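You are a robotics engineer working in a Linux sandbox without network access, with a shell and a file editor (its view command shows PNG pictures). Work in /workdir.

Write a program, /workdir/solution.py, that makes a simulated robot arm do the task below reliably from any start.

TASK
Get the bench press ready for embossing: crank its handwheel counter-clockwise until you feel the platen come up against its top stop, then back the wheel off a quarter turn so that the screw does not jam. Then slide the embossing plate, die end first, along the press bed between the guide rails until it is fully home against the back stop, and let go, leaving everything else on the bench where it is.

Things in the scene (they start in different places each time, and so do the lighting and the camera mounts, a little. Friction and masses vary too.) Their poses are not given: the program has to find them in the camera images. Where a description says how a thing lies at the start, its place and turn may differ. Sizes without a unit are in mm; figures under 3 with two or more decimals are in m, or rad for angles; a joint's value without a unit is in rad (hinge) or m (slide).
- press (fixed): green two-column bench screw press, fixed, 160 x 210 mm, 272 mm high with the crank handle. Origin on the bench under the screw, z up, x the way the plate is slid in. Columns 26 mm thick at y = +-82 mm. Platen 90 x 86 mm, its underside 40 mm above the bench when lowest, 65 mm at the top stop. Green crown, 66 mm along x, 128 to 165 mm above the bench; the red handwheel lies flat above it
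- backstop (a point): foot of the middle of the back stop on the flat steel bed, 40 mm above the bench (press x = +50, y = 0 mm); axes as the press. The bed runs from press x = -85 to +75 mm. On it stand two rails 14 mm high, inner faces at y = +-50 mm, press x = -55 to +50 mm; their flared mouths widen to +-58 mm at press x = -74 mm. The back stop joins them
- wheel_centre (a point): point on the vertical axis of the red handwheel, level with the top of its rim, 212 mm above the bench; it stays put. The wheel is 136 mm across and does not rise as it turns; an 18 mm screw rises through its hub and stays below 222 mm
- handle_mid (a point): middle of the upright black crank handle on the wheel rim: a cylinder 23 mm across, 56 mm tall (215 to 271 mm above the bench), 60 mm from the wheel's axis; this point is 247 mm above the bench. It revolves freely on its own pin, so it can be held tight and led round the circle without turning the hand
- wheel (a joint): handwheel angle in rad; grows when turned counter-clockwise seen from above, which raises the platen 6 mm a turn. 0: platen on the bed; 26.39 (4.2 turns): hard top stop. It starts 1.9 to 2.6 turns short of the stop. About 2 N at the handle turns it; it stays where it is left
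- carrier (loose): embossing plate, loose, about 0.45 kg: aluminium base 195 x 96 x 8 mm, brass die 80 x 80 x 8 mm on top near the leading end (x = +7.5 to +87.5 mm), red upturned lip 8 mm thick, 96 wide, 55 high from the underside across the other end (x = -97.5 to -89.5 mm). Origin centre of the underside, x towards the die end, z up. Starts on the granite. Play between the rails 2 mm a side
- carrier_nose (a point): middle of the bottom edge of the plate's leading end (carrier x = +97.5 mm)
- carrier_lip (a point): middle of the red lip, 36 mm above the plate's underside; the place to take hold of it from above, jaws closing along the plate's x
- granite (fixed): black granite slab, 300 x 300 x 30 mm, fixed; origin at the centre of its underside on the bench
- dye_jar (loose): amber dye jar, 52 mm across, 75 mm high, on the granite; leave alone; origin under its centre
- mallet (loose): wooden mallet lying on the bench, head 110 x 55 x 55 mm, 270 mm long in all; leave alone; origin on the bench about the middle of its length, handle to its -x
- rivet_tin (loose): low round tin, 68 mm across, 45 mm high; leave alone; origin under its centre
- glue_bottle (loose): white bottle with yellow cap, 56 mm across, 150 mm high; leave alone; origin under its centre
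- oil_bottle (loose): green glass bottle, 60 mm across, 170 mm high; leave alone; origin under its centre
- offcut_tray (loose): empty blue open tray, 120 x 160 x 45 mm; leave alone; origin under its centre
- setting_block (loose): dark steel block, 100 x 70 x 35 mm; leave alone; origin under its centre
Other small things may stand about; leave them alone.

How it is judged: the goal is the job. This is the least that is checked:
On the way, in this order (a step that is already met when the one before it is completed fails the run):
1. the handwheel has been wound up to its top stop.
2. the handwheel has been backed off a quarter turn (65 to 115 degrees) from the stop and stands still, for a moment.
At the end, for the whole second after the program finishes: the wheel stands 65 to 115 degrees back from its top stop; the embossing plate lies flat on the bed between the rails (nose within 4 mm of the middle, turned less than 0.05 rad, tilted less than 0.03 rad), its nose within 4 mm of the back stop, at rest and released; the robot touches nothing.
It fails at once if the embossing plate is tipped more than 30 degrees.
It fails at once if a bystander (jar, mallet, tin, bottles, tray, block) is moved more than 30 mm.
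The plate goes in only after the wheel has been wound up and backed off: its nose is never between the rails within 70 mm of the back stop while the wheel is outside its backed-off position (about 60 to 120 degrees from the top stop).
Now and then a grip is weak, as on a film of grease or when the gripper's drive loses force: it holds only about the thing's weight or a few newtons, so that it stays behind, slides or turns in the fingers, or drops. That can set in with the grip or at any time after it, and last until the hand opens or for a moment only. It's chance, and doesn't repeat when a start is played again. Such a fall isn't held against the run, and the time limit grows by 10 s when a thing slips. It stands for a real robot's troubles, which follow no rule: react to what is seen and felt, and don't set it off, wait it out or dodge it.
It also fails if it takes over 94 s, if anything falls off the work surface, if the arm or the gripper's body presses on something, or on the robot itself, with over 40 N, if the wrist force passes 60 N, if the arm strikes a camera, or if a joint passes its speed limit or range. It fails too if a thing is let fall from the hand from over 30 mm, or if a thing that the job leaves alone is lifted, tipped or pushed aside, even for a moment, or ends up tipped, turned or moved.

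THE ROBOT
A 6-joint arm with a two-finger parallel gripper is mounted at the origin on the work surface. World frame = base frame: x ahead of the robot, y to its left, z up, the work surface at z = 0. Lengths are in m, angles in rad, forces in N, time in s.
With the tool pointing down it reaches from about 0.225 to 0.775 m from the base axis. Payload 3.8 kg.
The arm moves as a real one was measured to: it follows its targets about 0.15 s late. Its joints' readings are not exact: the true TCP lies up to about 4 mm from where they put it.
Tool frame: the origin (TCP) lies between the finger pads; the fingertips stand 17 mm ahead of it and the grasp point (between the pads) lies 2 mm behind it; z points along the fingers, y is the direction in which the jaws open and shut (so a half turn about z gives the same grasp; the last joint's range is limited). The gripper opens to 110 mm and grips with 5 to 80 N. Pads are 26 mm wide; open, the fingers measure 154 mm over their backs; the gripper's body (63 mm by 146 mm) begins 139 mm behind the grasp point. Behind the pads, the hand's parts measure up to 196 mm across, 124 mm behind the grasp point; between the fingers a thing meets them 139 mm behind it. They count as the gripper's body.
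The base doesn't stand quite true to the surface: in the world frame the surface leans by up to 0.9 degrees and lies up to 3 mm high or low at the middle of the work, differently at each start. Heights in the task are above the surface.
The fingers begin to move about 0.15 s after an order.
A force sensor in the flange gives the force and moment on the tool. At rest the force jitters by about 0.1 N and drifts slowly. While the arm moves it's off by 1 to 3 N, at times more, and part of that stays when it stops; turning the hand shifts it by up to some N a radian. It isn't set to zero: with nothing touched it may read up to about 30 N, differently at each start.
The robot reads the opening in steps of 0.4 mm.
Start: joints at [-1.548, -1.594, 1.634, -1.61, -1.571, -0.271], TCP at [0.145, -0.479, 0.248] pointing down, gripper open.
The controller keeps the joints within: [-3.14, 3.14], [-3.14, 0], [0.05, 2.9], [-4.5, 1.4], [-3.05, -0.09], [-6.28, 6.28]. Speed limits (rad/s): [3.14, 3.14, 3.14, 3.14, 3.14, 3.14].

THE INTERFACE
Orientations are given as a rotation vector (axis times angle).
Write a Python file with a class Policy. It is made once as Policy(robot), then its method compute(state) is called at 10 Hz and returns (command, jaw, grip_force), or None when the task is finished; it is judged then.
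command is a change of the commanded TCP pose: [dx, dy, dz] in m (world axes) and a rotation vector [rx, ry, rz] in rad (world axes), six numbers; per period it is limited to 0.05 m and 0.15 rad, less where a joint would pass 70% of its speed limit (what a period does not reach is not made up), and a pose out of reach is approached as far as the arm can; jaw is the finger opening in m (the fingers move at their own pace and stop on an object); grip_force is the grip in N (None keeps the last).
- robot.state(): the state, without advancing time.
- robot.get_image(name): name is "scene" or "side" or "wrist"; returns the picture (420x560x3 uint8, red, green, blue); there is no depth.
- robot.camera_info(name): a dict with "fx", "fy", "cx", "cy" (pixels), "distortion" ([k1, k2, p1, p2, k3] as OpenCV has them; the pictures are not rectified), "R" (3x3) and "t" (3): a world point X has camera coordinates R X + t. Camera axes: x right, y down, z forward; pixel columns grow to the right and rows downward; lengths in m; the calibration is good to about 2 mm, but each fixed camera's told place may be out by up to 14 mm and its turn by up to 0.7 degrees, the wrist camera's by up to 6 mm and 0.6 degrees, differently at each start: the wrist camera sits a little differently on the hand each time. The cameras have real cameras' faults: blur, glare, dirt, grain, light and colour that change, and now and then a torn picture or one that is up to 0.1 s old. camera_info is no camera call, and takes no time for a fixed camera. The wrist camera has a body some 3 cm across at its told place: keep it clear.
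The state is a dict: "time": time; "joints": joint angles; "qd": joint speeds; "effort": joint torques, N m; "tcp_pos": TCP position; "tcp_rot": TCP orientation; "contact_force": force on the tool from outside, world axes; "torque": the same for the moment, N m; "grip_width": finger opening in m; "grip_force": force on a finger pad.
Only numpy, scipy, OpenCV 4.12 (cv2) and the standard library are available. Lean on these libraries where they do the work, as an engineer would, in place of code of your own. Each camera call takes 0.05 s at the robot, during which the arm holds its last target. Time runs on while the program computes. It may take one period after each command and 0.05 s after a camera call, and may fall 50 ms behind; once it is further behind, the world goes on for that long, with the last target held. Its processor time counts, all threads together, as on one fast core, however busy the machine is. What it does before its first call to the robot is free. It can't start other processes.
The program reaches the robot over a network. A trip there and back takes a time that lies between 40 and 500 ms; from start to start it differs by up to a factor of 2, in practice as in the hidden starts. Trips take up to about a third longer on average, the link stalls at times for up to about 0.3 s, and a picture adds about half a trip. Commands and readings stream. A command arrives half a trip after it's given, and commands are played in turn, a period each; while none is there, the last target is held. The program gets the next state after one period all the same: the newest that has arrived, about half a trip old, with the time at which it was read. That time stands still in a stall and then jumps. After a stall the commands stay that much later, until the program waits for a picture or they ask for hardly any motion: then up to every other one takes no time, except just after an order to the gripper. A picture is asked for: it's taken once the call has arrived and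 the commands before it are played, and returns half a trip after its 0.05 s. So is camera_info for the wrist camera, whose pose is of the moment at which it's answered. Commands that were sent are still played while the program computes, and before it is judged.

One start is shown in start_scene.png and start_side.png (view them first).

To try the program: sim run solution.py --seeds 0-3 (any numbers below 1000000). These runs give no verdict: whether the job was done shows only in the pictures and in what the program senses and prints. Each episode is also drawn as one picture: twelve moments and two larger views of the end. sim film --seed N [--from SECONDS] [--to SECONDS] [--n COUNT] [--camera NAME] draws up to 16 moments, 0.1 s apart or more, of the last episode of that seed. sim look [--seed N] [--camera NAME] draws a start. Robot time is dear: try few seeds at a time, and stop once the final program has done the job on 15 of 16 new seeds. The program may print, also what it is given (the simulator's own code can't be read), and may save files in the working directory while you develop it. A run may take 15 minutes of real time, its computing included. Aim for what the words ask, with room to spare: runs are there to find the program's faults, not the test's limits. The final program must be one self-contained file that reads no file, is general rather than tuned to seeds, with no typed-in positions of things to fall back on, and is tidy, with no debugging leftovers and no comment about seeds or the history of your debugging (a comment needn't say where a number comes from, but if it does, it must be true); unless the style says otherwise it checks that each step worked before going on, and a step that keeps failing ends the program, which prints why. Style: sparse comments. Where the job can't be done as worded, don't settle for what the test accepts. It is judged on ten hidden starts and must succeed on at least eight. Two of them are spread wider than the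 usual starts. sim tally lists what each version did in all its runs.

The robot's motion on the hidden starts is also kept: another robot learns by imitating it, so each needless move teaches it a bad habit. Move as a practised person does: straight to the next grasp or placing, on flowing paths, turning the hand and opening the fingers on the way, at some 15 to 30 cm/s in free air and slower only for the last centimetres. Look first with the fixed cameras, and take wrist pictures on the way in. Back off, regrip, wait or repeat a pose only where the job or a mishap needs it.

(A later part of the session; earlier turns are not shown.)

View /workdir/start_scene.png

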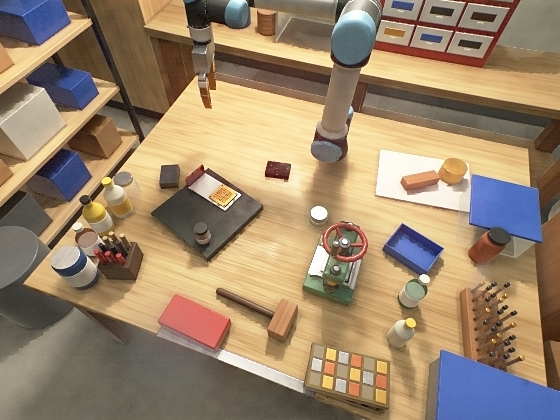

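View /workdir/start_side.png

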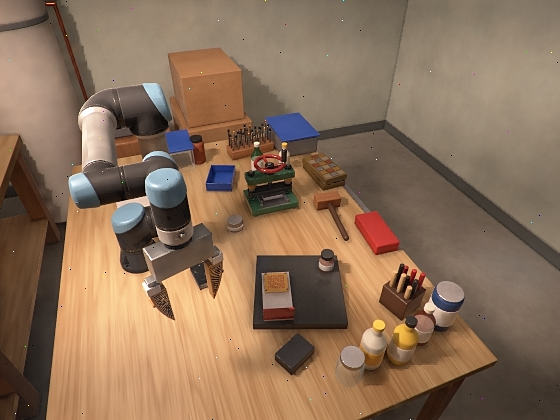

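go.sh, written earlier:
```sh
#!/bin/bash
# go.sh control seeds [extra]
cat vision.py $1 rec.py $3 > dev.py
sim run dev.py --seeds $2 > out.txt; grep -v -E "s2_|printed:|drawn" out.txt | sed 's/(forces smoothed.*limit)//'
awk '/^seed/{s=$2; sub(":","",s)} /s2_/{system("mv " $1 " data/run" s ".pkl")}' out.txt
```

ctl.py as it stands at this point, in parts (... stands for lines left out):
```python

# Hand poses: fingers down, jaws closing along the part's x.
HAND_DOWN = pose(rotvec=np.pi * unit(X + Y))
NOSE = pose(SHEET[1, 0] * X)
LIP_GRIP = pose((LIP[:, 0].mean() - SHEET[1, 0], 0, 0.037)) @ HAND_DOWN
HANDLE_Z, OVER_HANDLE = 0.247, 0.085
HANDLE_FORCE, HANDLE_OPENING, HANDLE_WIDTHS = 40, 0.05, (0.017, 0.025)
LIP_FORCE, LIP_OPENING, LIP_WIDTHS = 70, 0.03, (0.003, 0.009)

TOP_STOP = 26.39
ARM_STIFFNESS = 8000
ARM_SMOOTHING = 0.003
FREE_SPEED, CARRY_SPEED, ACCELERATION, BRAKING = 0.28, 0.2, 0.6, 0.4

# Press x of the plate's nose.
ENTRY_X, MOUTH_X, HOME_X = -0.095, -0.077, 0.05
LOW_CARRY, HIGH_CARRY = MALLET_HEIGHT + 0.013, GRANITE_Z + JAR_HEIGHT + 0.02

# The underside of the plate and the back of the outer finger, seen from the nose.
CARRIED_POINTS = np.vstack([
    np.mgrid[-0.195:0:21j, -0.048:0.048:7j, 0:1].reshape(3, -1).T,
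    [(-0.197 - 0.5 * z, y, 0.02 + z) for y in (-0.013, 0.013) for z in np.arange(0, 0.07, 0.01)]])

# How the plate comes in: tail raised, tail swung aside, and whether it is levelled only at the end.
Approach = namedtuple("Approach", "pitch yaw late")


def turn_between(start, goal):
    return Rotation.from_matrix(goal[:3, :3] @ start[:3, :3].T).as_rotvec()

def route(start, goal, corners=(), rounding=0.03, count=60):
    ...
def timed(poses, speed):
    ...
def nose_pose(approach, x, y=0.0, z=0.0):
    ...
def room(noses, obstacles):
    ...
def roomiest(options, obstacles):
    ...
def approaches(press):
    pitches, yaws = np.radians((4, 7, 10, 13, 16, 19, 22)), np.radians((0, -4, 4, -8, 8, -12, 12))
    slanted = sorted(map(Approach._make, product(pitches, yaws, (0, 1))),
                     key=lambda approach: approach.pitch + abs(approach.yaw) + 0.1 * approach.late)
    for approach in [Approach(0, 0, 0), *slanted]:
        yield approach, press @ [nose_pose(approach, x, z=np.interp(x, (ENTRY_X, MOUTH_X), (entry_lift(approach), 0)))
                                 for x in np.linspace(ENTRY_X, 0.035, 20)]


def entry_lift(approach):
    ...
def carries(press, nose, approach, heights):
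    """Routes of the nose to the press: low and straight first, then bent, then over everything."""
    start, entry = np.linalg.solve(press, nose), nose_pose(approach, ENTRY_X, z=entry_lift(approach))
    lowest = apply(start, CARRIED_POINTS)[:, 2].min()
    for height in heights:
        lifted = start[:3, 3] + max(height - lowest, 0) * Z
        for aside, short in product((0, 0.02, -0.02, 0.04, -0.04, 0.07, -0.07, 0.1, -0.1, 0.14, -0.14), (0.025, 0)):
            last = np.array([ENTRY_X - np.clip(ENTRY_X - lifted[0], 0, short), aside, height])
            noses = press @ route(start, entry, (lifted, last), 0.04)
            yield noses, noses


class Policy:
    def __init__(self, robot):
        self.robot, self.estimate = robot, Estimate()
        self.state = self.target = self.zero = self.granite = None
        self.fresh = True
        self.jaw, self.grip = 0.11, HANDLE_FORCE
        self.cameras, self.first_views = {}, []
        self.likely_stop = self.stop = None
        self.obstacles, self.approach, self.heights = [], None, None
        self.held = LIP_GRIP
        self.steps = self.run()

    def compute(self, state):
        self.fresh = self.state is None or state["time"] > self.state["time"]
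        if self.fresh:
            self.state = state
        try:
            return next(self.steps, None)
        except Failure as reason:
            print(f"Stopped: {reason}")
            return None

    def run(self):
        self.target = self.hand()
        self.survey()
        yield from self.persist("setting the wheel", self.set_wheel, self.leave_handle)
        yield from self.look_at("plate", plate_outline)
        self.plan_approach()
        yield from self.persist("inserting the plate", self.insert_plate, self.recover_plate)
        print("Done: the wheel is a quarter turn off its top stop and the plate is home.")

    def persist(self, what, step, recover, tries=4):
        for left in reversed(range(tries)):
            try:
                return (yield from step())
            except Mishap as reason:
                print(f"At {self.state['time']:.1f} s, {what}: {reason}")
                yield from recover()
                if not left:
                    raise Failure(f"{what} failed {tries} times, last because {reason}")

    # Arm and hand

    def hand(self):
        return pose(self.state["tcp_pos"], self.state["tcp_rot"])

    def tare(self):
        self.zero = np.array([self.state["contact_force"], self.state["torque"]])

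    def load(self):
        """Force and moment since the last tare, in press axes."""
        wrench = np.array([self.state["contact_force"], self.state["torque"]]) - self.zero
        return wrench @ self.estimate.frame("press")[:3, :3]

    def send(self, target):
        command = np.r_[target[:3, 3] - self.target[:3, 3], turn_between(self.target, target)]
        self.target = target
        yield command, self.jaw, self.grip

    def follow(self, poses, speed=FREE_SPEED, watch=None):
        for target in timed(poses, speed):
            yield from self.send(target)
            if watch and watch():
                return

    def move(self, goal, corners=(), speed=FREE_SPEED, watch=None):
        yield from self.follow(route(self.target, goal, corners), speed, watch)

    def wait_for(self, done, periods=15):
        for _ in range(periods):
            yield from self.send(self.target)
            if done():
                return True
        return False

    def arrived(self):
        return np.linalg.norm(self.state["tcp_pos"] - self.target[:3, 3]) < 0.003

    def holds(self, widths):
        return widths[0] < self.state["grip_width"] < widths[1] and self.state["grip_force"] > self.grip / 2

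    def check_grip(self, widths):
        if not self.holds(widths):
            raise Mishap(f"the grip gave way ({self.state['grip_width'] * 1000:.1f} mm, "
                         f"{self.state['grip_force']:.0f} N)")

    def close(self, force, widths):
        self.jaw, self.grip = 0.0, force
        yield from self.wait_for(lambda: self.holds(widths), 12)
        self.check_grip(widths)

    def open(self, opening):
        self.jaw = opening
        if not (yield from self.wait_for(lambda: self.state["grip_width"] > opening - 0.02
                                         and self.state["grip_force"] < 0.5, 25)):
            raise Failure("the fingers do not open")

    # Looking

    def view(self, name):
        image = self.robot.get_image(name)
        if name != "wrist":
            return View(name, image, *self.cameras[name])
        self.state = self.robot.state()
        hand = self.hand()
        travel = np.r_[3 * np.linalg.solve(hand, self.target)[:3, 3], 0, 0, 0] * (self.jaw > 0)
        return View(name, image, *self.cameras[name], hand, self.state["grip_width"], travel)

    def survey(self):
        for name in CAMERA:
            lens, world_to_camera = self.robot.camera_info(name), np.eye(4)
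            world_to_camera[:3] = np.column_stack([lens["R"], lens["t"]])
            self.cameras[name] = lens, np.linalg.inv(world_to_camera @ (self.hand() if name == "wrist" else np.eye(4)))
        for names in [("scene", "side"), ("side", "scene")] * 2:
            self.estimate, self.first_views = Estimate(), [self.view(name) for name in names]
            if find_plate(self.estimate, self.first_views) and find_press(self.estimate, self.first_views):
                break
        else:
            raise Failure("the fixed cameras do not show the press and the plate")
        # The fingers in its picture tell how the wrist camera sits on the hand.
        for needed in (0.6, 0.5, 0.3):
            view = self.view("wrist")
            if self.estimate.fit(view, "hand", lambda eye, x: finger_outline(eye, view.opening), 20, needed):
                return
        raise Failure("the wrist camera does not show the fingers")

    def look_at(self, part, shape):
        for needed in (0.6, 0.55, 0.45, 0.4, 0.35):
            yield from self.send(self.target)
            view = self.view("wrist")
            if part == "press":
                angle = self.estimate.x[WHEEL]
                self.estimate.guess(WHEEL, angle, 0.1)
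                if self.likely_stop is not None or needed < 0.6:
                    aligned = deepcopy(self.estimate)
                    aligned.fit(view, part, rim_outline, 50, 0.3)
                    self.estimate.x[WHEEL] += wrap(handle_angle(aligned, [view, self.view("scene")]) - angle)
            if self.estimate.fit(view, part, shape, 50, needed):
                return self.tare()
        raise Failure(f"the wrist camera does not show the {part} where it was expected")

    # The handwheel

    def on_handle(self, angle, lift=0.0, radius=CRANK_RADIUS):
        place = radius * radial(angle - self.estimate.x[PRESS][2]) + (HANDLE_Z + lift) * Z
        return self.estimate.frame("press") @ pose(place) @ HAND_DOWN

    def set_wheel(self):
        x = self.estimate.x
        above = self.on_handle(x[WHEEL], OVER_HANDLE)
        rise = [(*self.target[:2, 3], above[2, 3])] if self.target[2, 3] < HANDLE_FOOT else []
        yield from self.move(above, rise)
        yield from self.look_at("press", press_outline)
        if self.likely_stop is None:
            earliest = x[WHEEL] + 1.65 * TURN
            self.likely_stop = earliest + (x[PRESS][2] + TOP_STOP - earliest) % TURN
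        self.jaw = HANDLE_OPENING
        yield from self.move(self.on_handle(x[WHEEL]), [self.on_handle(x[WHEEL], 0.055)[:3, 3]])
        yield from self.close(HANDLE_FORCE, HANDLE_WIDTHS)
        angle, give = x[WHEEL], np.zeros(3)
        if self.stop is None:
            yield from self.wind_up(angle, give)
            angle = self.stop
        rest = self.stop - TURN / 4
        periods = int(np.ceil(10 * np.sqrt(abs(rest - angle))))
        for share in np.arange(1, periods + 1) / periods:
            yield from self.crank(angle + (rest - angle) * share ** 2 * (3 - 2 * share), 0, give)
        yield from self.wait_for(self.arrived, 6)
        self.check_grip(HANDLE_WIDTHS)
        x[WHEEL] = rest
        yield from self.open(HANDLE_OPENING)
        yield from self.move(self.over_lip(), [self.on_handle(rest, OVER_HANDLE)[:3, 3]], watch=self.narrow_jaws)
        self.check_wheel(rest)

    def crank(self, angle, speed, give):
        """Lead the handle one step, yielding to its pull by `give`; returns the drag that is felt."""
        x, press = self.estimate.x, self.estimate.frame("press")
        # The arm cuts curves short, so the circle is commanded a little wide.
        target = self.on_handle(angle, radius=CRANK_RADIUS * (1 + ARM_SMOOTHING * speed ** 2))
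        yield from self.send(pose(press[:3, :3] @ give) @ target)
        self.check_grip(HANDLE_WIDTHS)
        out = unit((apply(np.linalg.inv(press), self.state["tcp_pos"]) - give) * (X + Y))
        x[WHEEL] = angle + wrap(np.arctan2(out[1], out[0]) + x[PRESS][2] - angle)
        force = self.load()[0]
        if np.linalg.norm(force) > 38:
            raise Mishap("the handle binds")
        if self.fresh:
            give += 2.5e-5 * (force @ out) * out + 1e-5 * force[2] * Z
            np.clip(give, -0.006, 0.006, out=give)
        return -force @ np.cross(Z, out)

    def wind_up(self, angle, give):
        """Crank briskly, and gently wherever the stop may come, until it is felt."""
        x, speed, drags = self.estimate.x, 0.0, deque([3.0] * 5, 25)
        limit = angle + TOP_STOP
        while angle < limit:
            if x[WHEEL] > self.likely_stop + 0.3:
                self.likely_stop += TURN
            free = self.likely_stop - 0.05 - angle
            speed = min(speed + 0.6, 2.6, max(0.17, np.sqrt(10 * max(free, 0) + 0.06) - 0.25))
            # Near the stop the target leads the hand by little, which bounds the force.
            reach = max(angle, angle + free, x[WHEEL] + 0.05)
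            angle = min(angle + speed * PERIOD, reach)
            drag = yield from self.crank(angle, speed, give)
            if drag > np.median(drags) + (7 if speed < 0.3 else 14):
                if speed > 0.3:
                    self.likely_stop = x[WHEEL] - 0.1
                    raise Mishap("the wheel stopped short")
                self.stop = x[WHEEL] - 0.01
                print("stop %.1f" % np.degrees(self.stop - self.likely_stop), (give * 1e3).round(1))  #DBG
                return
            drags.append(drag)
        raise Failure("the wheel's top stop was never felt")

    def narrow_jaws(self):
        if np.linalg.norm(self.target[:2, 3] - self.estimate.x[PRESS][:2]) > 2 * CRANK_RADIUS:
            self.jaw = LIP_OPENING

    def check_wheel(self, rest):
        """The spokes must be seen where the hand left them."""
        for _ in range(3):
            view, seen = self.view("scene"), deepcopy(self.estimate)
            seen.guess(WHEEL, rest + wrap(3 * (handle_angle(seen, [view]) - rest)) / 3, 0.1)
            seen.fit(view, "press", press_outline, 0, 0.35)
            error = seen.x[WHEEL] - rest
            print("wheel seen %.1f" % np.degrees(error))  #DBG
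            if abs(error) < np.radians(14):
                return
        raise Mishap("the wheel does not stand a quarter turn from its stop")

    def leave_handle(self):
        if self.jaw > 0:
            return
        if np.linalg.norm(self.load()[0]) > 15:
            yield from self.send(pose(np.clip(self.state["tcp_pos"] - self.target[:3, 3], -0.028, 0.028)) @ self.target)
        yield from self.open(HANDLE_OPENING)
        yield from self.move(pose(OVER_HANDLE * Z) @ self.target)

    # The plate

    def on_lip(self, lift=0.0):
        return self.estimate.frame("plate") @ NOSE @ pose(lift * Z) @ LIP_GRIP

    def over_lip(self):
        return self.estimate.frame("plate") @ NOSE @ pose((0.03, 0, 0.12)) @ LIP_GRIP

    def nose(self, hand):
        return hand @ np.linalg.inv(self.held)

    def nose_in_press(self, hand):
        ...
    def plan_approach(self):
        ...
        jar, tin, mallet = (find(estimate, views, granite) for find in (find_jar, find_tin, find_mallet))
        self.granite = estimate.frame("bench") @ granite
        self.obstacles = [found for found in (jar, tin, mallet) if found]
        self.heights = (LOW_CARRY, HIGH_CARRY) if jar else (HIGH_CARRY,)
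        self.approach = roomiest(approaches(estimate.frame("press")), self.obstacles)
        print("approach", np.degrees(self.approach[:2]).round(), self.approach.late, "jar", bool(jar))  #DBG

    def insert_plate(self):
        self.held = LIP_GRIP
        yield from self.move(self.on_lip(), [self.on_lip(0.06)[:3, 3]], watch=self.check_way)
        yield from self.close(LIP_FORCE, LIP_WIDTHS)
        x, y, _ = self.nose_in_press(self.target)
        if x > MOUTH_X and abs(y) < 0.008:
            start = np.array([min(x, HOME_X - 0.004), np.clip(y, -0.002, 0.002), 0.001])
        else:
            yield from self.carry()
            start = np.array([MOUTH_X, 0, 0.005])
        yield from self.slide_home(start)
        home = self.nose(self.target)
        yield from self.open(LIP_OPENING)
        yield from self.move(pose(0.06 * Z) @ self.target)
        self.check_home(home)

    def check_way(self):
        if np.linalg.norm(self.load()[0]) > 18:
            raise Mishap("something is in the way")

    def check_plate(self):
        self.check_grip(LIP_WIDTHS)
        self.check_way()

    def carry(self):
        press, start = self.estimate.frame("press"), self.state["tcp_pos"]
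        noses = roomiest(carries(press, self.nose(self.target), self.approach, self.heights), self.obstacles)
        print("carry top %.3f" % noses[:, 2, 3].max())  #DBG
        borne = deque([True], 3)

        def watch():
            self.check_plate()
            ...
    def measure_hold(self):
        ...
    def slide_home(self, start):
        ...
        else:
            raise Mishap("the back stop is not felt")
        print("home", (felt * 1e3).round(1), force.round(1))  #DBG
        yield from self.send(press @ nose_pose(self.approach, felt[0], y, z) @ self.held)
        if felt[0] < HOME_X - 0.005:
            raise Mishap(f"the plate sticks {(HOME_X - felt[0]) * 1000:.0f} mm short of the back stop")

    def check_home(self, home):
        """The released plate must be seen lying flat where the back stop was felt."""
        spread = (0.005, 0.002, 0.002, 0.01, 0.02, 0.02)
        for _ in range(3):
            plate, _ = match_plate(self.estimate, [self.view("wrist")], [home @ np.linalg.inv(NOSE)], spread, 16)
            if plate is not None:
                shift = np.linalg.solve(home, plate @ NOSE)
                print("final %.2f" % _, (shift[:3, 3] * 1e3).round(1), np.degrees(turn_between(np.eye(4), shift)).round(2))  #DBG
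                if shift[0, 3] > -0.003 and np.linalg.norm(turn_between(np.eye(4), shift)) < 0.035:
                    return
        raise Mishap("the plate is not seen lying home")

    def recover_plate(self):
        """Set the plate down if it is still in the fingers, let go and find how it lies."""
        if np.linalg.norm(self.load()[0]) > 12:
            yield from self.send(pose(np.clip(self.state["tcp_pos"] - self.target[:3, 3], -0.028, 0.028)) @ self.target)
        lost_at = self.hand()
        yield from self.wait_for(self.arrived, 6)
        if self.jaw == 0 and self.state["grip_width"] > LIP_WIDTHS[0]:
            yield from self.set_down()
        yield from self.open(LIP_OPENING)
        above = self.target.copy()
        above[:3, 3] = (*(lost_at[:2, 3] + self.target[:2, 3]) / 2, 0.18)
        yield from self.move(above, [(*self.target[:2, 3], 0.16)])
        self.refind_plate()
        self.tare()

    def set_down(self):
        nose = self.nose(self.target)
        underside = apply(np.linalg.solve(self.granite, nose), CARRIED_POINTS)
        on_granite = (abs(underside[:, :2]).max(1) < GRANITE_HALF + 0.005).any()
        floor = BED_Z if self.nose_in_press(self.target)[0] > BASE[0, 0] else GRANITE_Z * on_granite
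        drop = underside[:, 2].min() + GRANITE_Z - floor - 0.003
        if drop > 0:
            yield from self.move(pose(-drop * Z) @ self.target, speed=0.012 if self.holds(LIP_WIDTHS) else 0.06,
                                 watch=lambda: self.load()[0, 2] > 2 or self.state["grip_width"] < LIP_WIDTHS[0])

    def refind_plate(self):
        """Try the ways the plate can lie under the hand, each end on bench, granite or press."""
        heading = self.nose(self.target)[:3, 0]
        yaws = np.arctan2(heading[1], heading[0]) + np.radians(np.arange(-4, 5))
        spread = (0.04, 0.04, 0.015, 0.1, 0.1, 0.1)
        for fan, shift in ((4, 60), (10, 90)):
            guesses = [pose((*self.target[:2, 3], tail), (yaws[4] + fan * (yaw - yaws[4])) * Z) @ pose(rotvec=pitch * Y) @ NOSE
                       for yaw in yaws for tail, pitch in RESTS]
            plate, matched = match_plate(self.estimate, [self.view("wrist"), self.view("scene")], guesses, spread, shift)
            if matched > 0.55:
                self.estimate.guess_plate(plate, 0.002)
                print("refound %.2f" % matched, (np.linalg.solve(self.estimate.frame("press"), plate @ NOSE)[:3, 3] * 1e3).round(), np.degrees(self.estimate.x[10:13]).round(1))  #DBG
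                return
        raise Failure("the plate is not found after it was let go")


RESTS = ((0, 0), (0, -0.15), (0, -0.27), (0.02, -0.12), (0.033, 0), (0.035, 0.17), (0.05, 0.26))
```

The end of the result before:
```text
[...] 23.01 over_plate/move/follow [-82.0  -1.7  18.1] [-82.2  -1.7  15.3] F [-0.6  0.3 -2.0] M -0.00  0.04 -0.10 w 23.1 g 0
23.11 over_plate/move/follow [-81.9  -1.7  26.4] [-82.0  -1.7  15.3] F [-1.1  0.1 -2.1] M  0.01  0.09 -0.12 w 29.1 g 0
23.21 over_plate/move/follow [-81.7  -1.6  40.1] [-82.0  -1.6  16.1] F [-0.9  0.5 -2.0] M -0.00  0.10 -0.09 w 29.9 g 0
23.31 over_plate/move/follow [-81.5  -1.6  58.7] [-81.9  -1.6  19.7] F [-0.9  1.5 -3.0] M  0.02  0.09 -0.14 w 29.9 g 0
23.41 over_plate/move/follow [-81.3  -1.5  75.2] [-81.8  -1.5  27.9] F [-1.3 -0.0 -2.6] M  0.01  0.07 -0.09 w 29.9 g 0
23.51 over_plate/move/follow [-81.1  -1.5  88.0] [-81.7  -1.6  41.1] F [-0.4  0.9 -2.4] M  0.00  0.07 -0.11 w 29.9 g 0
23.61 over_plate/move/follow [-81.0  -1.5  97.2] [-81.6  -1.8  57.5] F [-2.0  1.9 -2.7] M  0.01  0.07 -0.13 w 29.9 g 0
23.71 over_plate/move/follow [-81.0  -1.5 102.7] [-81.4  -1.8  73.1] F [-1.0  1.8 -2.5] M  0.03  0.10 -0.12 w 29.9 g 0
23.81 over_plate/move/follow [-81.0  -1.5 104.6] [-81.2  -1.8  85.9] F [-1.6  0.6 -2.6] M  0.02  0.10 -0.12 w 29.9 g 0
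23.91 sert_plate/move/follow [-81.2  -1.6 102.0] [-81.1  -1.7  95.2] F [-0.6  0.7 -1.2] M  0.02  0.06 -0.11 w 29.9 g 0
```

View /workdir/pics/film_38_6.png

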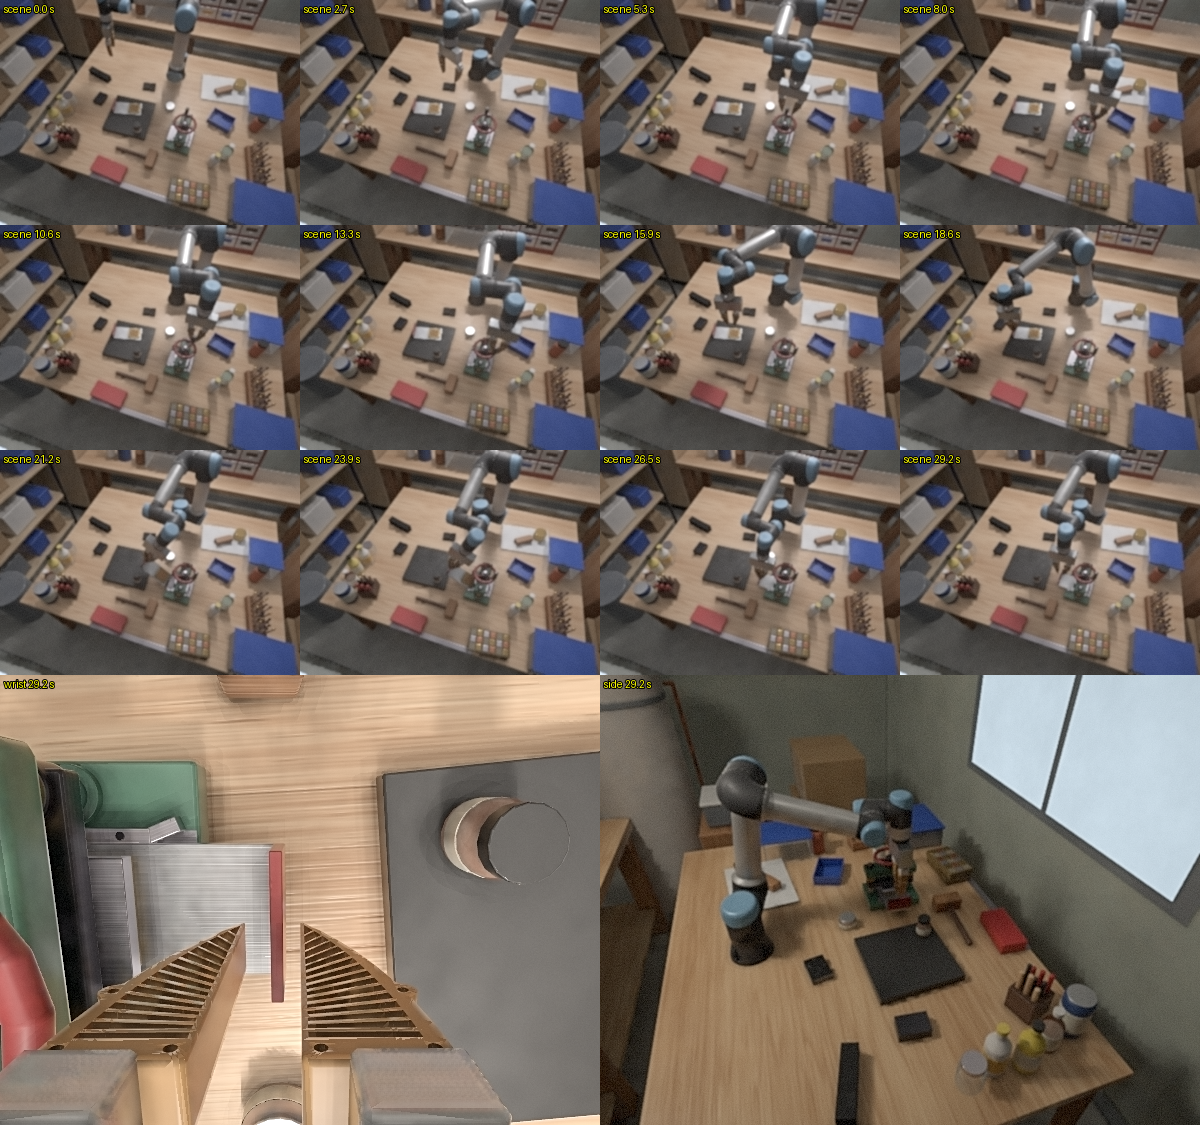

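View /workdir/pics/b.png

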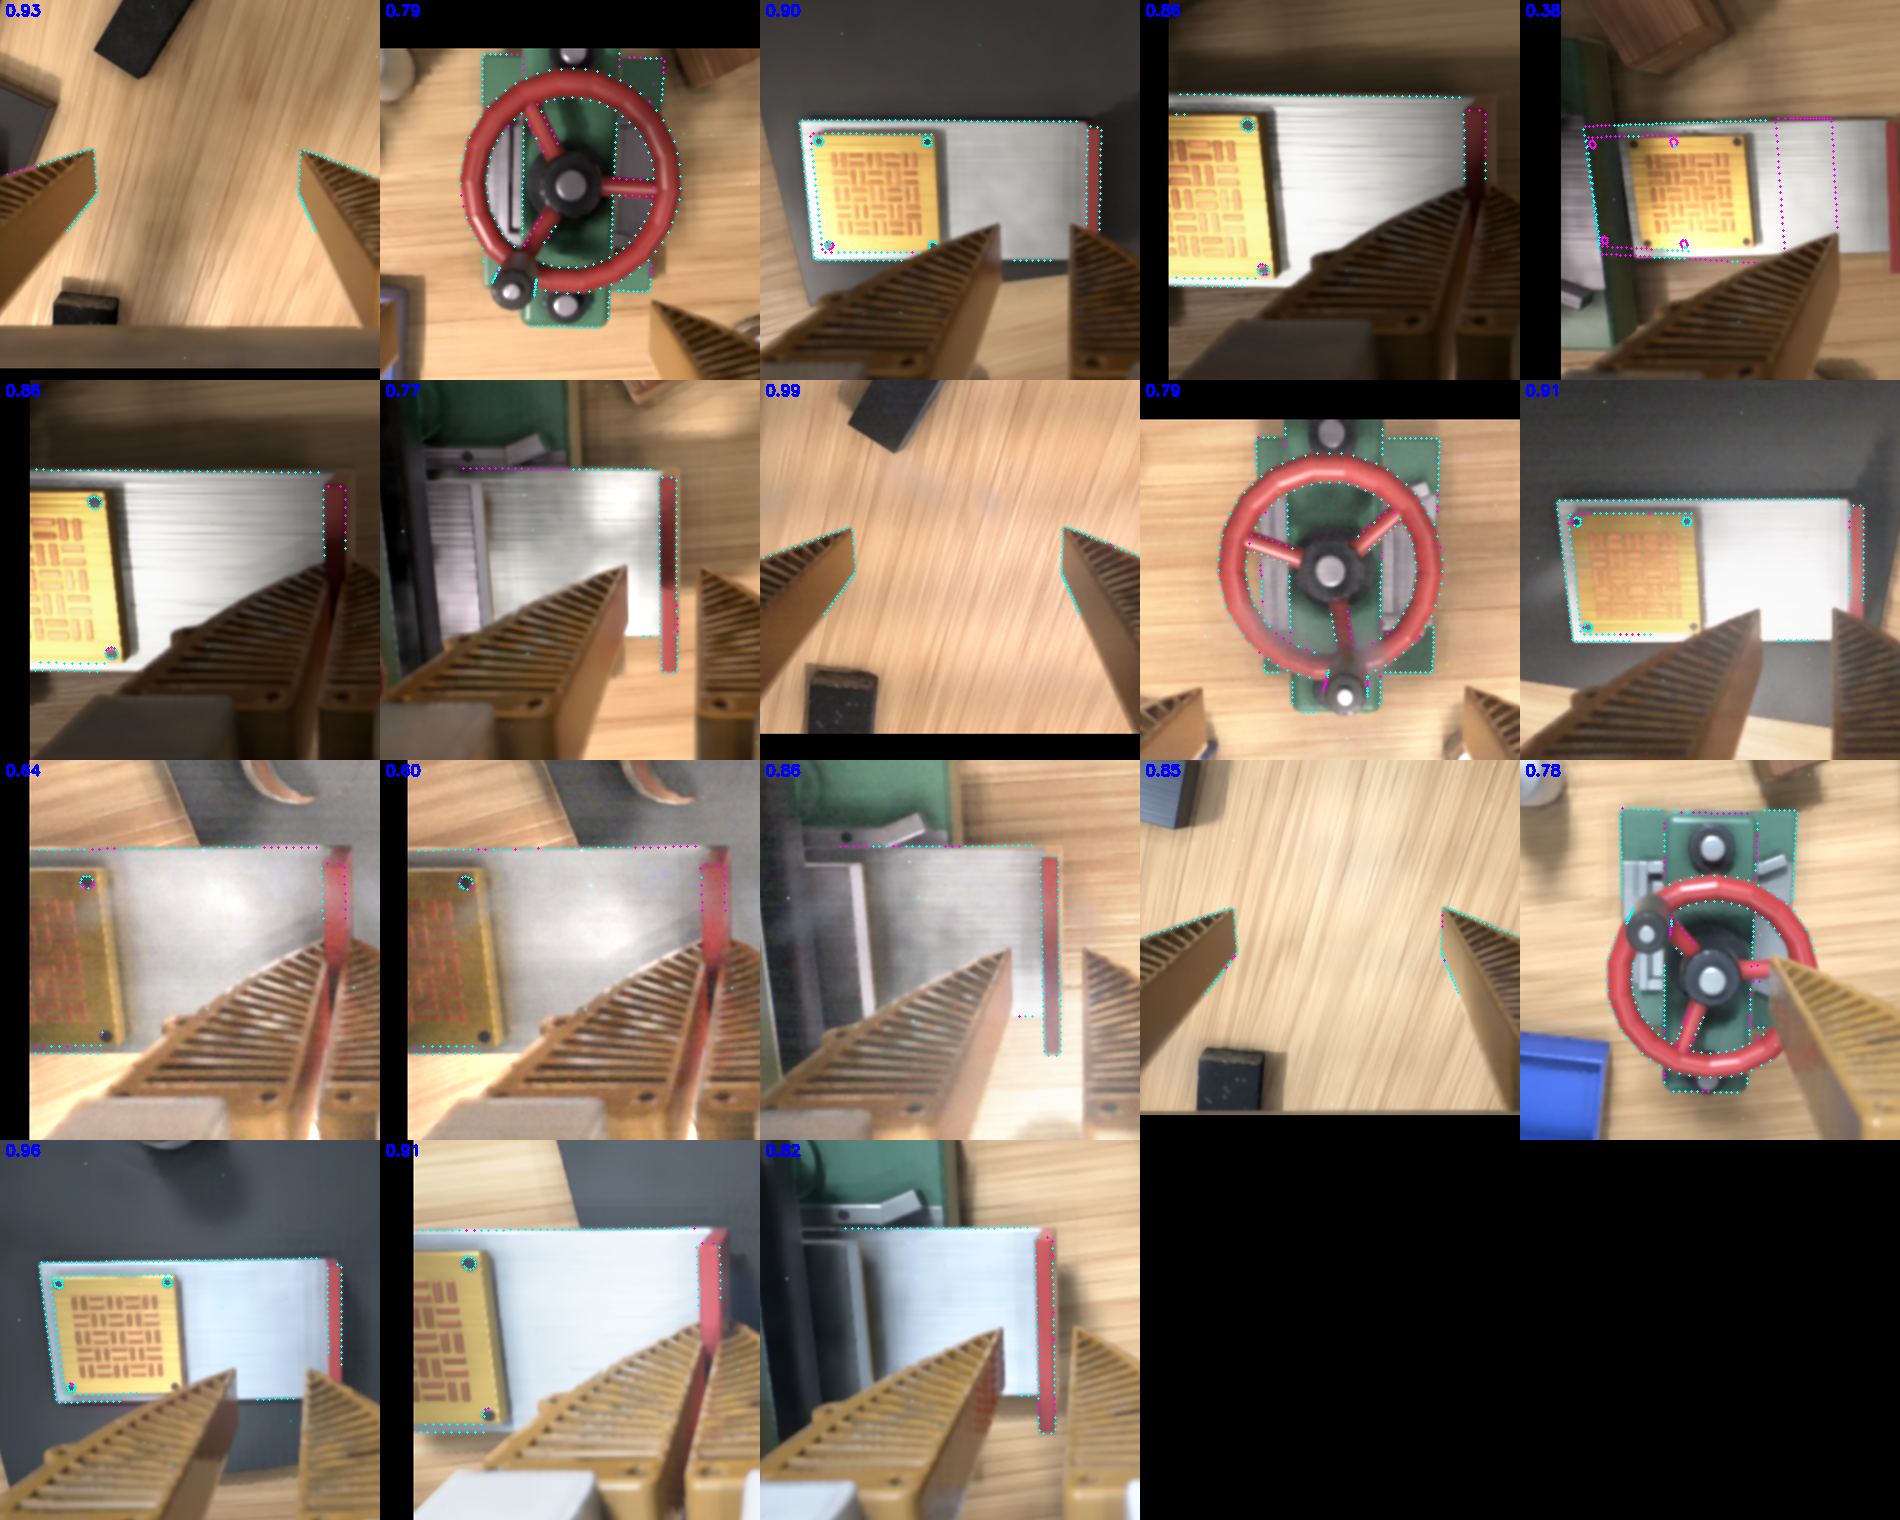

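```bash
cd /workdir; python3 - <<'E'
s=open('ctl.py').read()
def between(a,b,new):
    global s
    i=s.index(a); j=s.index(b,i) if b else len(s); s=s[:i]+new+s[j:]
def rep(a,b):
    global s
    assert a in s,a
    s=s.replace(a,b)
rep("ENTRY_X, MOUTH_X, HOME_X = -0.095, -0.077, 0.05\n","BED_EDGE_X, ENTRY_X, HOME_X = -0.085, -0.078, 0.05\nENTRY_LIFT = 0.009\n")
rep("(0.003, 0.009)","(0.001, 0.009)")
rep("# How the plate comes in","# (tail height, pitch) of a plate with each end on the bench, the granite or the press.\nRESTS = ((0, 0), (0, -0.15), (0, -0.27), (0.02, -0.12), (0.035, 0), (0.035, 0.17), (0.05, 0.26))\n\n# How the plate comes in")
between("        yield approach, press @","class Policy",'''        yield approach, press @ [nose_pose(approach, x, z=np.interp(x, (ENTRY_X, ENTRY_X + 0.007), (ENTRY_LIFT, 0)))
                                 for x in np.linspace(ENTRY_X, 0.035, 20)]


def carries(press, nose, approach, heights):
    """Routes of the nose to the press: low and straight first, then bent, then over everything."""
    start, entry = np.linalg.solve(press, nose), nose_pose(approach, ENTRY_X, z=ENTRY_LIFT)
    if np.linalg.norm(start[:3, 3] - entry[:3, 3]) < 0.025 and start[0, 3] > BED_EDGE_X:
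        noses = press @ route(start, entry)
        yield noses, noses
    lowest = apply(start, CARRIED_POINTS)[:, 2].min()
    for height in heights:
        lifted = start[:3, 3] + max(height - lowest, 0) * Z
        if start[2, 3] < BED_Z - 0.005:
            lifted[0] = min(lifted[0], BED_EDGE_X - 0.015)
        for aside, short in product((0, 0.02, -0.02, 0.04, -0.04, 0.07, -0.07, 0.1, -0.1, 0.14, -0.14), (0.02, 0)):
            last = np.array([ENTRY_X - np.clip((ENTRY_X - lifted[0]) / 4, 0, short), aside, height])
            noses = press @ route(start, entry, (lifted, last), 0.04)
            yield noses, noses


''')
rep("self.likely_stop = self.stop = None","self.likely_stops, self.rest = [], None")
rep("if self.likely_stop is not None or needed < 0.6","if self.likely_stops or needed < 0.6")
between("    def set_wheel","    def crank",'''    def set_wheel(self):
        x = self.estimate.x
        above = self.on_handle(x[WHEEL], OVER_HANDLE)
        rise = [(*self.target[:2, 3], above[2, 3])] if self.target[2, 3] < HANDLE_FOOT else []
        yield from self.move(above, rise)
        yield from self.look_at("press", press_outline)
        if self.rest is not None and abs(x[WHEEL] - self.rest) < 0.15:
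            yield from self.move(self.over_lip(), watch=self.narrow_jaws)
            return
        self.jaw = HANDLE_OPENING
        yield from self.move(self.on_handle(x[WHEEL]), [self.on_handle(x[WHEEL], 0.055)[:3, 3]], watch=self.check_way)
        yield from self.close(HANDLE_FORCE, HANDLE_WIDTHS)
        give = np.zeros(3)
        if self.rest is None:
            yield from self.wind_up(give)
            self.rest = x[WHEEL] - TURN / 4
        yield from self.back_off(give)
        yield from self.open(HANDLE_OPENING)
        yield from self.move(self.over_lip(), [self.on_handle(self.rest, OVER_HANDLE)[:3, 3]], watch=self.narrow_jaws)
        self.check_wheel()

''')
rep("2.5e-5 * (force @ out) * out + 1e-5","2e-5 * (force @ out) * out + 7e-6")
between("    def wind_up","    def narrow_jaws",'''    def wind_up(self, give):
        """Crank briskly, and gently wherever the stop may come, until it is felt."""
        x = self.estimate.x
        if not self.likely_stops:
            earliest = x[WHEEL] + 1.65 * TURN
            first = earliest + (x[PRESS][2] + TOP_STOP - earliest) % TURN
            self.likely_stops = [first, first + TURN]
        angle, speed, drags = x[WHEEL], 0.0, deque([3.0] * 5, 25)
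        for _ in range(250):
            ahead = [stop for stop in self.likely_stops if x[WHEEL] < stop + 0.3]
            if not ahead:
                break
            free = min(ahead) - 0.04 - angle
            speed = min(speed + 0.6, 2.6, max(0.17, np.sqrt(10 * max(free, 0) + 0.06) - 0.25))
            # Near the stop the target leads the hand by little, which bounds the force.
            angle = min(angle + speed * PERIOD, max(angle, angle + free, x[WHEEL] + 0.05))
            drag = yield from self.crank(angle, speed, give)
            if drag > np.median(drags) + 7 and x[WHEEL] > min(ahead) - 0.15:
                print("stop %.1f" % np.degrees(x[WHEEL] - min(ahead)), (give * 1e3).round(1), "drag %.1f" % np.median(drags))  #DBG
                return
            if drag > np.median(drags) + 14:
                self.likely_stops.append(x[WHEEL] - 0.1)
                raise Mishap("the wheel stopped sooner than expected")
            if speed > 0.3:
                drags.append(drag)
        raise Failure("the wheel's top stop was never felt")

    def back_off(self, give):
        start = self.estimate.x[WHEEL]
        periods = int(10 * np.sqrt(abs(self.rest - start))) + 1
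        for share in np.arange(1, periods + 1) / periods:
            yield from self.crank(start + (self.rest - start) * share ** 2 * (3 - 2 * share), 0, give)
        yield from self.wait_for(self.arrived, 6)
        self.check_grip(HANDLE_WIDTHS)

''')
between("    def check_wheel","    # The plate",'''    def check_wheel(self):
        """The spokes must be seen where the hand left them."""
        for _ in range(3):
            view, seen = self.view("scene"), deepcopy(self.estimate)
            seen.guess(WHEEL, self.rest + wrap(3 * (handle_angle(seen, [view]) - self.rest)) / 3, 0.1)
            seen.fit(view, "press", press_outline, 0, 0.35)
            print("wheel seen %.1f" % np.degrees(seen.x[WHEEL] - self.rest))  #DBG
            if abs(seen.x[WHEEL] - self.rest) < np.radians(14):
                return
        raise Mishap("the wheel does not stand a quarter turn from its stop")

    def leave_handle(self):
        height = self.on_handle(0, OVER_HANDLE)[2, 3]
        if HANDLE_FOOT < self.target[2, 3]:
            yield from self.relieve()
            yield from self.open(HANDLE_OPENING)
            yield from self.move(pose((height - self.target[2, 3]) * Z) @ self.target)

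''')
rep("    def close(self",'''    def check_way(self):
        if np.linalg.norm(self.load()[0]) > 18:
            raise Mishap("something is in the way")

    def relieve(self):
        """Take the target back to a hand that is being held up."""
        if np.linalg.norm(self.load()[0]) > 15:
            lead = np.clip(self.target[:3, 3] - self.state["tcp_pos"], -0.028, 0.028)
            yield from self.send(pose(-lead) @ self.target)

    def close(self''')
between("    def on_lip","    def over_lip",'''    def on_lip(self, lift=0.0):
        return self.estimate.frame("plate") @ NOSE @ pose(lift * Z) @ self.held

''')
between("    def insert_plate","    def check_home",'''    def over_granite(self, points):
        return (abs(apply(np.linalg.inv(self.granite), points)[:, :2]).max(1) < GRANITE_HALF + 0.008).any()

    def insert_plate(self):
        yield from self.grasp_plate()
        x, y, z = self.nose_in_press(self.target)
        in_mouth = x > ENTRY_X and abs(y) < 0.008 and z < BED_Z + 0.02
        for left in (1, 0):
            if in_mouth:
                start = min(x, HOME_X - 0.004), np.clip(y, -0.001, 0.001), 0.002
                yield from self.move(self.sliding(*start), speed=0.08, watch=self.check_plate)
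                yield from self.wait_for(self.arrived, 6)
            else:
                start = ENTRY_X, 0, ENTRY_LIFT
                yield from self.carry()
            if (yield from self.slide_home(*start)):
                break
            if not left:
                raise Mishap("the plate sticks short of the back stop")
            yield from self.withdraw()
            in_mouth = False
        home = self.nose(self.target)
        yield from self.open(LIP_OPENING)
        yield from self.move(pose(0.06 * Z) @ self.target)
        self.check_home(home)

    def grasp_plate(self):
        self.held = LIP_GRIP
        # A plate that has come down beside the granite is taken higher up its lip.
        tips = apply(self.on_lip(), list(product((-0.013, 0.013), (-0.025, 0.025), (0.017,))))
        if self.over_granite(tips):
            lowest = apply(np.linalg.inv(self.granite), tips)[:, 2].min()
            self.held = pose(np.clip(0.002 - lowest, 0, 0.014) * Z) @ LIP_GRIP
        yield from self.move(self.on_lip(), [self.on_lip(0.06)[:3, 3]], watch=self.check_way)
        yield from self.close(LIP_FORCE, LIP_WIDTHS)

    def check_plate(self):
        self.check_grip(LIP_WIDTHS)
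        self.check_way()

    def carry(self):
        """Bring the nose over the front of the bed, planning anew if the plate shifts in the fingers."""
        press, start = self.estimate.frame("press"), self.state["tcp_pos"]
        borne, widths = deque([True], 3), []

        def sliding_out():
            # The pads sink in further as less of the lip is left between them.
            return len(widths) > 2 and widths[-1] < widths[2] - 0.0006

        def watch():
            self.check_plate()
            if self.fresh:
                force, moment = self.load()
                lifted = np.linalg.norm(self.state["tcp_pos"] - start) > 0.008
                borne.append(not lifted or force[2] < -2.5 or np.hypot(*moment[:2]) > 0.25)
                widths.append(self.state["grip_width"])
            if not any(borne):
                raise Mishap("the hand does not bear the plate's weight")
            return sliding_out()

        for _ in range(4):
            noses = roomiest(carries(press, self.nose(self.target), self.approach, self.heights), self.obstacles)
            print("carry top %.3f" % noses[:, 2, 3].max())  #DBG
            widths.clear()
            yield from self.follow(noses @ self.held, CARRY_SPEED, watch)
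            if not self.plate_shifted() and not sliding_out():
                self.weight = self.load()[0]
                return
        raise Mishap("the plate keeps sliding in the fingers")

    def plate_shifted(self):
        """See how the plate sits in the fingers, and note it if that has changed."""
        spread = (0.001, 0.006, 0.006, 0.05, 0.01, 0.005)
        slips = [pose(-drop * Z, roll * X) for drop in np.arange(0, 0.031, 0.005) for roll in (0, -0.08, 0.08)]
        for guesses, needed in ((slips[:1], 0.62), (slips, 0.45), (slips, 0.45)):
            view = self.view("wrist")
            self.check_grip(LIP_WIDTHS)
            expected = self.nose(view.hand) @ np.linalg.inv(NOSE)
            plate, matched = match_plate(self.estimate, [view], expected @ guesses, spread, 24)
            if matched > needed:
                break
        else:
            raise Mishap("the plate is not seen in the fingers")
        shift = np.linalg.solve(expected, plate)
        (_, side, drop), roll = shift[:3, 3], turn_between(np.eye(4), shift)[0]
        print("hold %.2f side %.1f drop %.1f" % (matched, side * 1e3, drop * 1e3), np.degrees(turn_between(np.eye(4), shift)).round(2))  #DBG
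        if abs(side) < 0.002 and abs(drop) < 0.004 and abs(roll) < 0.025:
            return False
        print(f"At {self.state['time']:.1f} s, the plate has shifted {np.hypot(side, drop) * 1000:.0f} mm in the fingers")
        self.held = np.linalg.solve(pose((0, side, drop), roll * X), self.held)
        if (np.linalg.norm((self.held - LIP_GRIP)[:3, 3]) > 0.02
                or np.linalg.norm(turn_between(self.held, LIP_GRIP)) > 0.12):
            raise Mishap("too little of the lip is left in the fingers")
        return True

    def sliding(self, x, y, z):
        return self.estimate.frame("press") @ nose_pose(self.approach, x, y, z) @ self.held

    def slide_home(self, x, y, z):
        """Rest the nose on the bed and push on, yielding to bed and rails; true if the back stop ends it."""
        bed, speed, drags = None, 0.0, deque([0.5] * 3, 25)
        for _ in range(120):
            nose, force = self.nose_in_press(self.hand()), self.load()[0] - self.weight
            near_home = nose[0] > HOME_X - 0.008
            if -force[0] > np.median(drags) + (6 if near_home else 6 + abs(force[1])):
                print("home", (nose * 1e3).round(1), force.round(1))  #DBG
                yield from self.send(self.sliding(nose[0] - (0 if near_home else 0.003), y, z))
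                return near_home
            if not near_home:
                drags.append(-force[0])
            if self.fresh:
                y += 6e-5 * (force[1] - np.clip(force[1], -1.5, 1.5))
                if bed is not None:
                    z = np.clip(z + 2.5e-5 * (force[2] - 2.5), bed - 0.004, bed + 0.004)
                elif force[2] > 1.8:
                    z = bed = nose[2] - BED_Z
                    print("bed %.1f at %.0f" % (bed * 1e3, nose[0] * 1e3))  #DBG
                elif z > -0.012:
                    z -= 0.0015 if z > 0.004 else 0.0008
                else:
                    break
            free = HOME_X - 0.004 - x
            entered = x > (-0.01 if any(self.approach) else -0.048)
            cruise = 0.015 if bed is None or abs(force[1]) > 4 else 0.07 if entered else 0.03
            speed = min(speed + 0.02, cruise, max(0.01, np.sqrt(0.3 * max(free, 0)) - 0.007))
            # Near the stop the target leads the hand by little, which bounds the force.
            reach = -0.062 if bed is None else max(x + free, nose[0] + 0.003)
            x = max(x, min(x + speed * PERIOD, reach, HOME_X + 0.012))
            yield from self.send(self.sliding(x, y, z))
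            self.check_grip(LIP_WIDTHS)
        raise Mishap("the bed is not felt" if bed is None else "the back stop is not felt")

    def withdraw(self):
        x, y, z = self.nose_in_press(self.target)
        print(f"At {self.state['time']:.1f} s, the plate sticks {(HOME_X - x) * 1000:.0f} mm short of the back stop")
        way_out = np.array([self.sliding(back, y, z - BED_Z) for back in np.linspace(x, min(ENTRY_X, x - 0.005), 20)])
        yield from self.follow(way_out, 0.06, self.check_plate)
        self.plate_shifted()

''')
rep("self.held = LIP_GRIP\n        self.steps","self.held, self.weight = LIP_GRIP, -PLATE_WEIGHT * Z\n        self.steps")
rep("ARM_STIFFNESS = 8000\n","PLATE_WEIGHT = 4.4\n")
between("    def recover_plate",None,'''    def recover_plate(self):
        """Set the plate down if it is still in the fingers, let go and find how it lies."""
        yield from self.relieve()
        lost_at = self.state["tcp_pos"]
        yield from self.wait_for(self.arrived, 6)
        if self.jaw == 0 and self.state["grip_width"] > LIP_WIDTHS[0]:
            yield from self.set_down()
        yield from self.open(LIP_OPENING)
        heading = np.arctan2(self.target[1, 1], self.target[0, 1])
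        above = pose((*(lost_at[:2] + self.target[:2, 3]) / 2, max(0.18, self.target[2, 3] + 0.04)), heading * Z)
        yield from self.move(above @ HAND_DOWN, [apply(self.target, -0.05 * Z)])
        yield from self.send(self.target)
        self.refind_plate(above)
        self.tare()

    def set_down(self):
        """Lower the plate on to what is below it; with its nose on the bed, tip it over the bed's edge."""
        underside = apply(self.nose(self.target), CARRIED_POINTS)
        press, floor = self.estimate.frame("press"), GRANITE_Z * self.over_granite(underside)
        x, y, _ = self.nose_in_press(self.target)
        overlap = x - BED_EDGE_X
        if overlap > 0.11:
            return
        if overlap > 0.003:
            tip = np.arcsin((BED_Z - floor - 0.002) / (2 * SHEET[1, 0] - overlap))
            if x > PLATEN[0, 0]:
                tip = min(tip, 0.005 / overlap)
            goal = press @ pose((BED_EDGE_X, y, BED_Z + 0.001), -tip * Y) @ pose(overlap * X) @ self.held
        else:
            drop = apply(np.linalg.inv(press), underside)[:, 2].min() - floor - 0.003
            goal = pose(press[:3, :3] @ (min(-0.01 - overlap, 0), 0, -max(drop, 0))) @ self.target
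        corners = [] if overlap > 0.003 else [(*goal[:2, 3], self.target[2, 3])]
        way_down = route(self.target, goal, corners, 0.005)
        while len(way_down) > 3 and room(self.nose(way_down), self.obstacles) < 0.3:
            way_down = way_down[:-1]
        yield from self.follow(way_down, 0.05,
                               lambda: self.load()[0, 2] > 4 or self.state["grip_width"] < LIP_WIDTHS[0])
        yield from self.relieve()

    def refind_plate(self, above):
        spread = (0.04, 0.04, 0.015, 0.1, 0.1, 0.1)
        for step, shift in ((0.07, 60), (0.07, 100), (0.2, 100)):
            guesses = [above @ pose((tail - above[2, 3]) * Z, yaw * Z) @ pose(rotvec=pitch * Y) @ NOSE
                       for yaw in step * np.arange(-3, 4) for tail, pitch in RESTS]
            views = [self.view("wrist"), self.view("scene")]
            plate, matched = match_plate(self.estimate, views, guesses, spread, shift)
            if matched > 0.6:
                self.estimate.guess_plate(plate, 0.002)
                print("refound %.2f" % matched, (np.linalg.solve(self.estimate.frame("press"), plate @ NOSE)[:3, 3] * 1e3).round(), np.degrees(self.estimate.x[10:13]).round(1))  #DBG
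                return
        raise Failure("the plate is not found after it was let go")
''')
open('ctl.py','w').write(s)
E
./go.sh ctl.py 5-6; ./go.sh ctl.py 14-15;  ./go.sh ctl.py 20-22
```

```text
seed 5: ran (28.12 s, 0.42 s of it while the program computed)
  peaks : {'wrist_N': 19.78, 'joint_speed': 0.25}
    stop 0.5 [-1.1  0.2 -0.1] drag 3.4
    wheel seen -2.2
    approach [0. 0.] 0 jar True
    carry top 0.068
    hold 0.82 side 1.0 drop -3.3 [-0.82 -0.27 -0.17]
    bed 2.0 at -71
    home [48.8  0.1 41.1] [-10.9   2.1   4.8]
    final 0.94 [-0.5  2.3 -0.4] [ 0.11 -0.04  0.2 ]
    Done: the wheel is a quarter turn off its top stop and the plate is home.
seed 6: ran (28.35 s, 0.47 s of it while the program computed)
  peaks : {'wrist_N': 21.61, 'joint_speed': 0.28}
    stop 0.9 [-2.8 -0.3 -0.1] drag 3.4
    wheel seen 1.0
    approach [ 16. -12.] 0 jar True
    carry top 0.070
    hold 0.71 side 0.0 drop 0.1 [-0.25  0.06 -0.2 ]
    bed -1.1 at -65
    home [46.7  0.2 39. ] [-7.7  1.9  4.6]
    final 0.89 [-0.6 -0.3  0.9] [-0.15  0.07  0.08]
    Done: the wheel is a quarter turn off its top stop and the plate is home.
2 run
seed 14: ran (33.65 s, 1.58 s of it while the program computed)
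  peaks : {'wrist_N': 15.24, 'joint_speed': 0.25}
    stop 1.1 [-0.8 -0.5  0.3] drag 3.4
    wheel seen 0.5
    room only 0.7308438695539737
    approach [22. 12.] 0 jar True
    room only 0.8405296334740956
    carry top 0.123
    At 18.7 s, inserting the plate: the grip gave way (7.6 mm, 8 N)
    refound 0.96 [-219.  189.   32.] [-0.3 -0.5 86.8]
    room only 0.8405296334740956
    carry top 0.123
    hold 0.71 side -0.4 drop 0.9 [ 0.36  0.26 -0.03]
    bed -2.1 at -63
    home [49.2 -0.1 37.6] [-8.1 -0.2  4. ]
    final 0.97 [-0.5 -0.1 -0.1] [ 0.29  0.55 -0.33]
    Done: the wheel is a quarter turn off its top stop and the plate is home.
seed 15: ran (28.1 s, 0.38 s of it while the program computed)
  peaks : {'wrist_N': 18.93, 'joint_speed': 0.32}
    stop 1.1 [-0.8 -0.2 -0.4] drag 3.3
    wheel seen 0.7
    approach [0. 0.] 0 jar True
    carry top 0.067
    hold 0.85 side 0.2 drop -3.1 [-0.1  -0.77 -0.07]
    bed 0.4 at -67
    home [51.2 -0.2 40.1] [-8.6 -1.2  4.4]
    final 0.99 [-0.   0.7  0.3] [ 0.17 -0.24  0.08]
    Done: the wheel is a quarter turn off its top stop and the plate is home.
2 run
seed 20: ran (27.47 s, 0.4 s of it while the program computed)
  peaks : {'wrist_N': 19.16, 'joint_speed': 0.26}
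    stop 0.2 [-1.9  0.   0.3] drag 3.5
    wheel seen 1.7
    approach [0. 0.] 0 jar True
    carry top 0.068
    hold 0.85 side -0.6 drop -0.2 [-0.52  0.33  0.05]
    bed 2.0 at -70
    home [48.4  0.1 41.3] [-8.9  2.5  4.4]
    final 0.82 [-0.1  0.6  0.4] [-0.02 -0.25 -0.03]
    Done: the wheel is a quarter turn off its top stop and the plate is home.
seed 21: ran (27.98 s, 0.41 s of it while the program computed)
  peaks : {'wrist_N': 17.67, 'joint_speed': 0.22}
    stop 0.9 [0.3 0.1 0.2] drag 3.5
    wheel seen 1.4
    approach [0. 0.] 0 jar True
    carry top 0.067
    hold 0.89 side 0.4 drop 0.7 [-0.28 -0.1  -0.01]
    bed -1.2 at -65
    home [49.5  0.1 37.6] [-12.    2.4   4.6]
    final 0.75 [-0.2  0.7  0. ] [0.17 0.33 0.02]
    Done: the wheel is a quarter turn off its top stop and the plate is home.
seed 22: ran (27.63 s, 0.42 s of it while the program computed)
  peaks : {'wrist_N': 16.35, 'joint_speed': 0.24}
    stop 0.5 [-0.9 -0.2  0.1] drag 3.4
    wheel seen 0.8
    approach [0. 0.] 0 jar True
    carry top 0.065
    hold 0.91 side 0.7 drop -0.9 [-0.61  0.05 -0.05]
    bed 0.4 at -67
    home [49.2  0.1 39.9] [-7.7  1.7  4.4]
    final 0.72 [-0.   1.3 -0.3] [-0.05  0.05 -0.1 ]
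    Done: the wheel is a quarter turn off its top stop and the plate is home.
3 run
```

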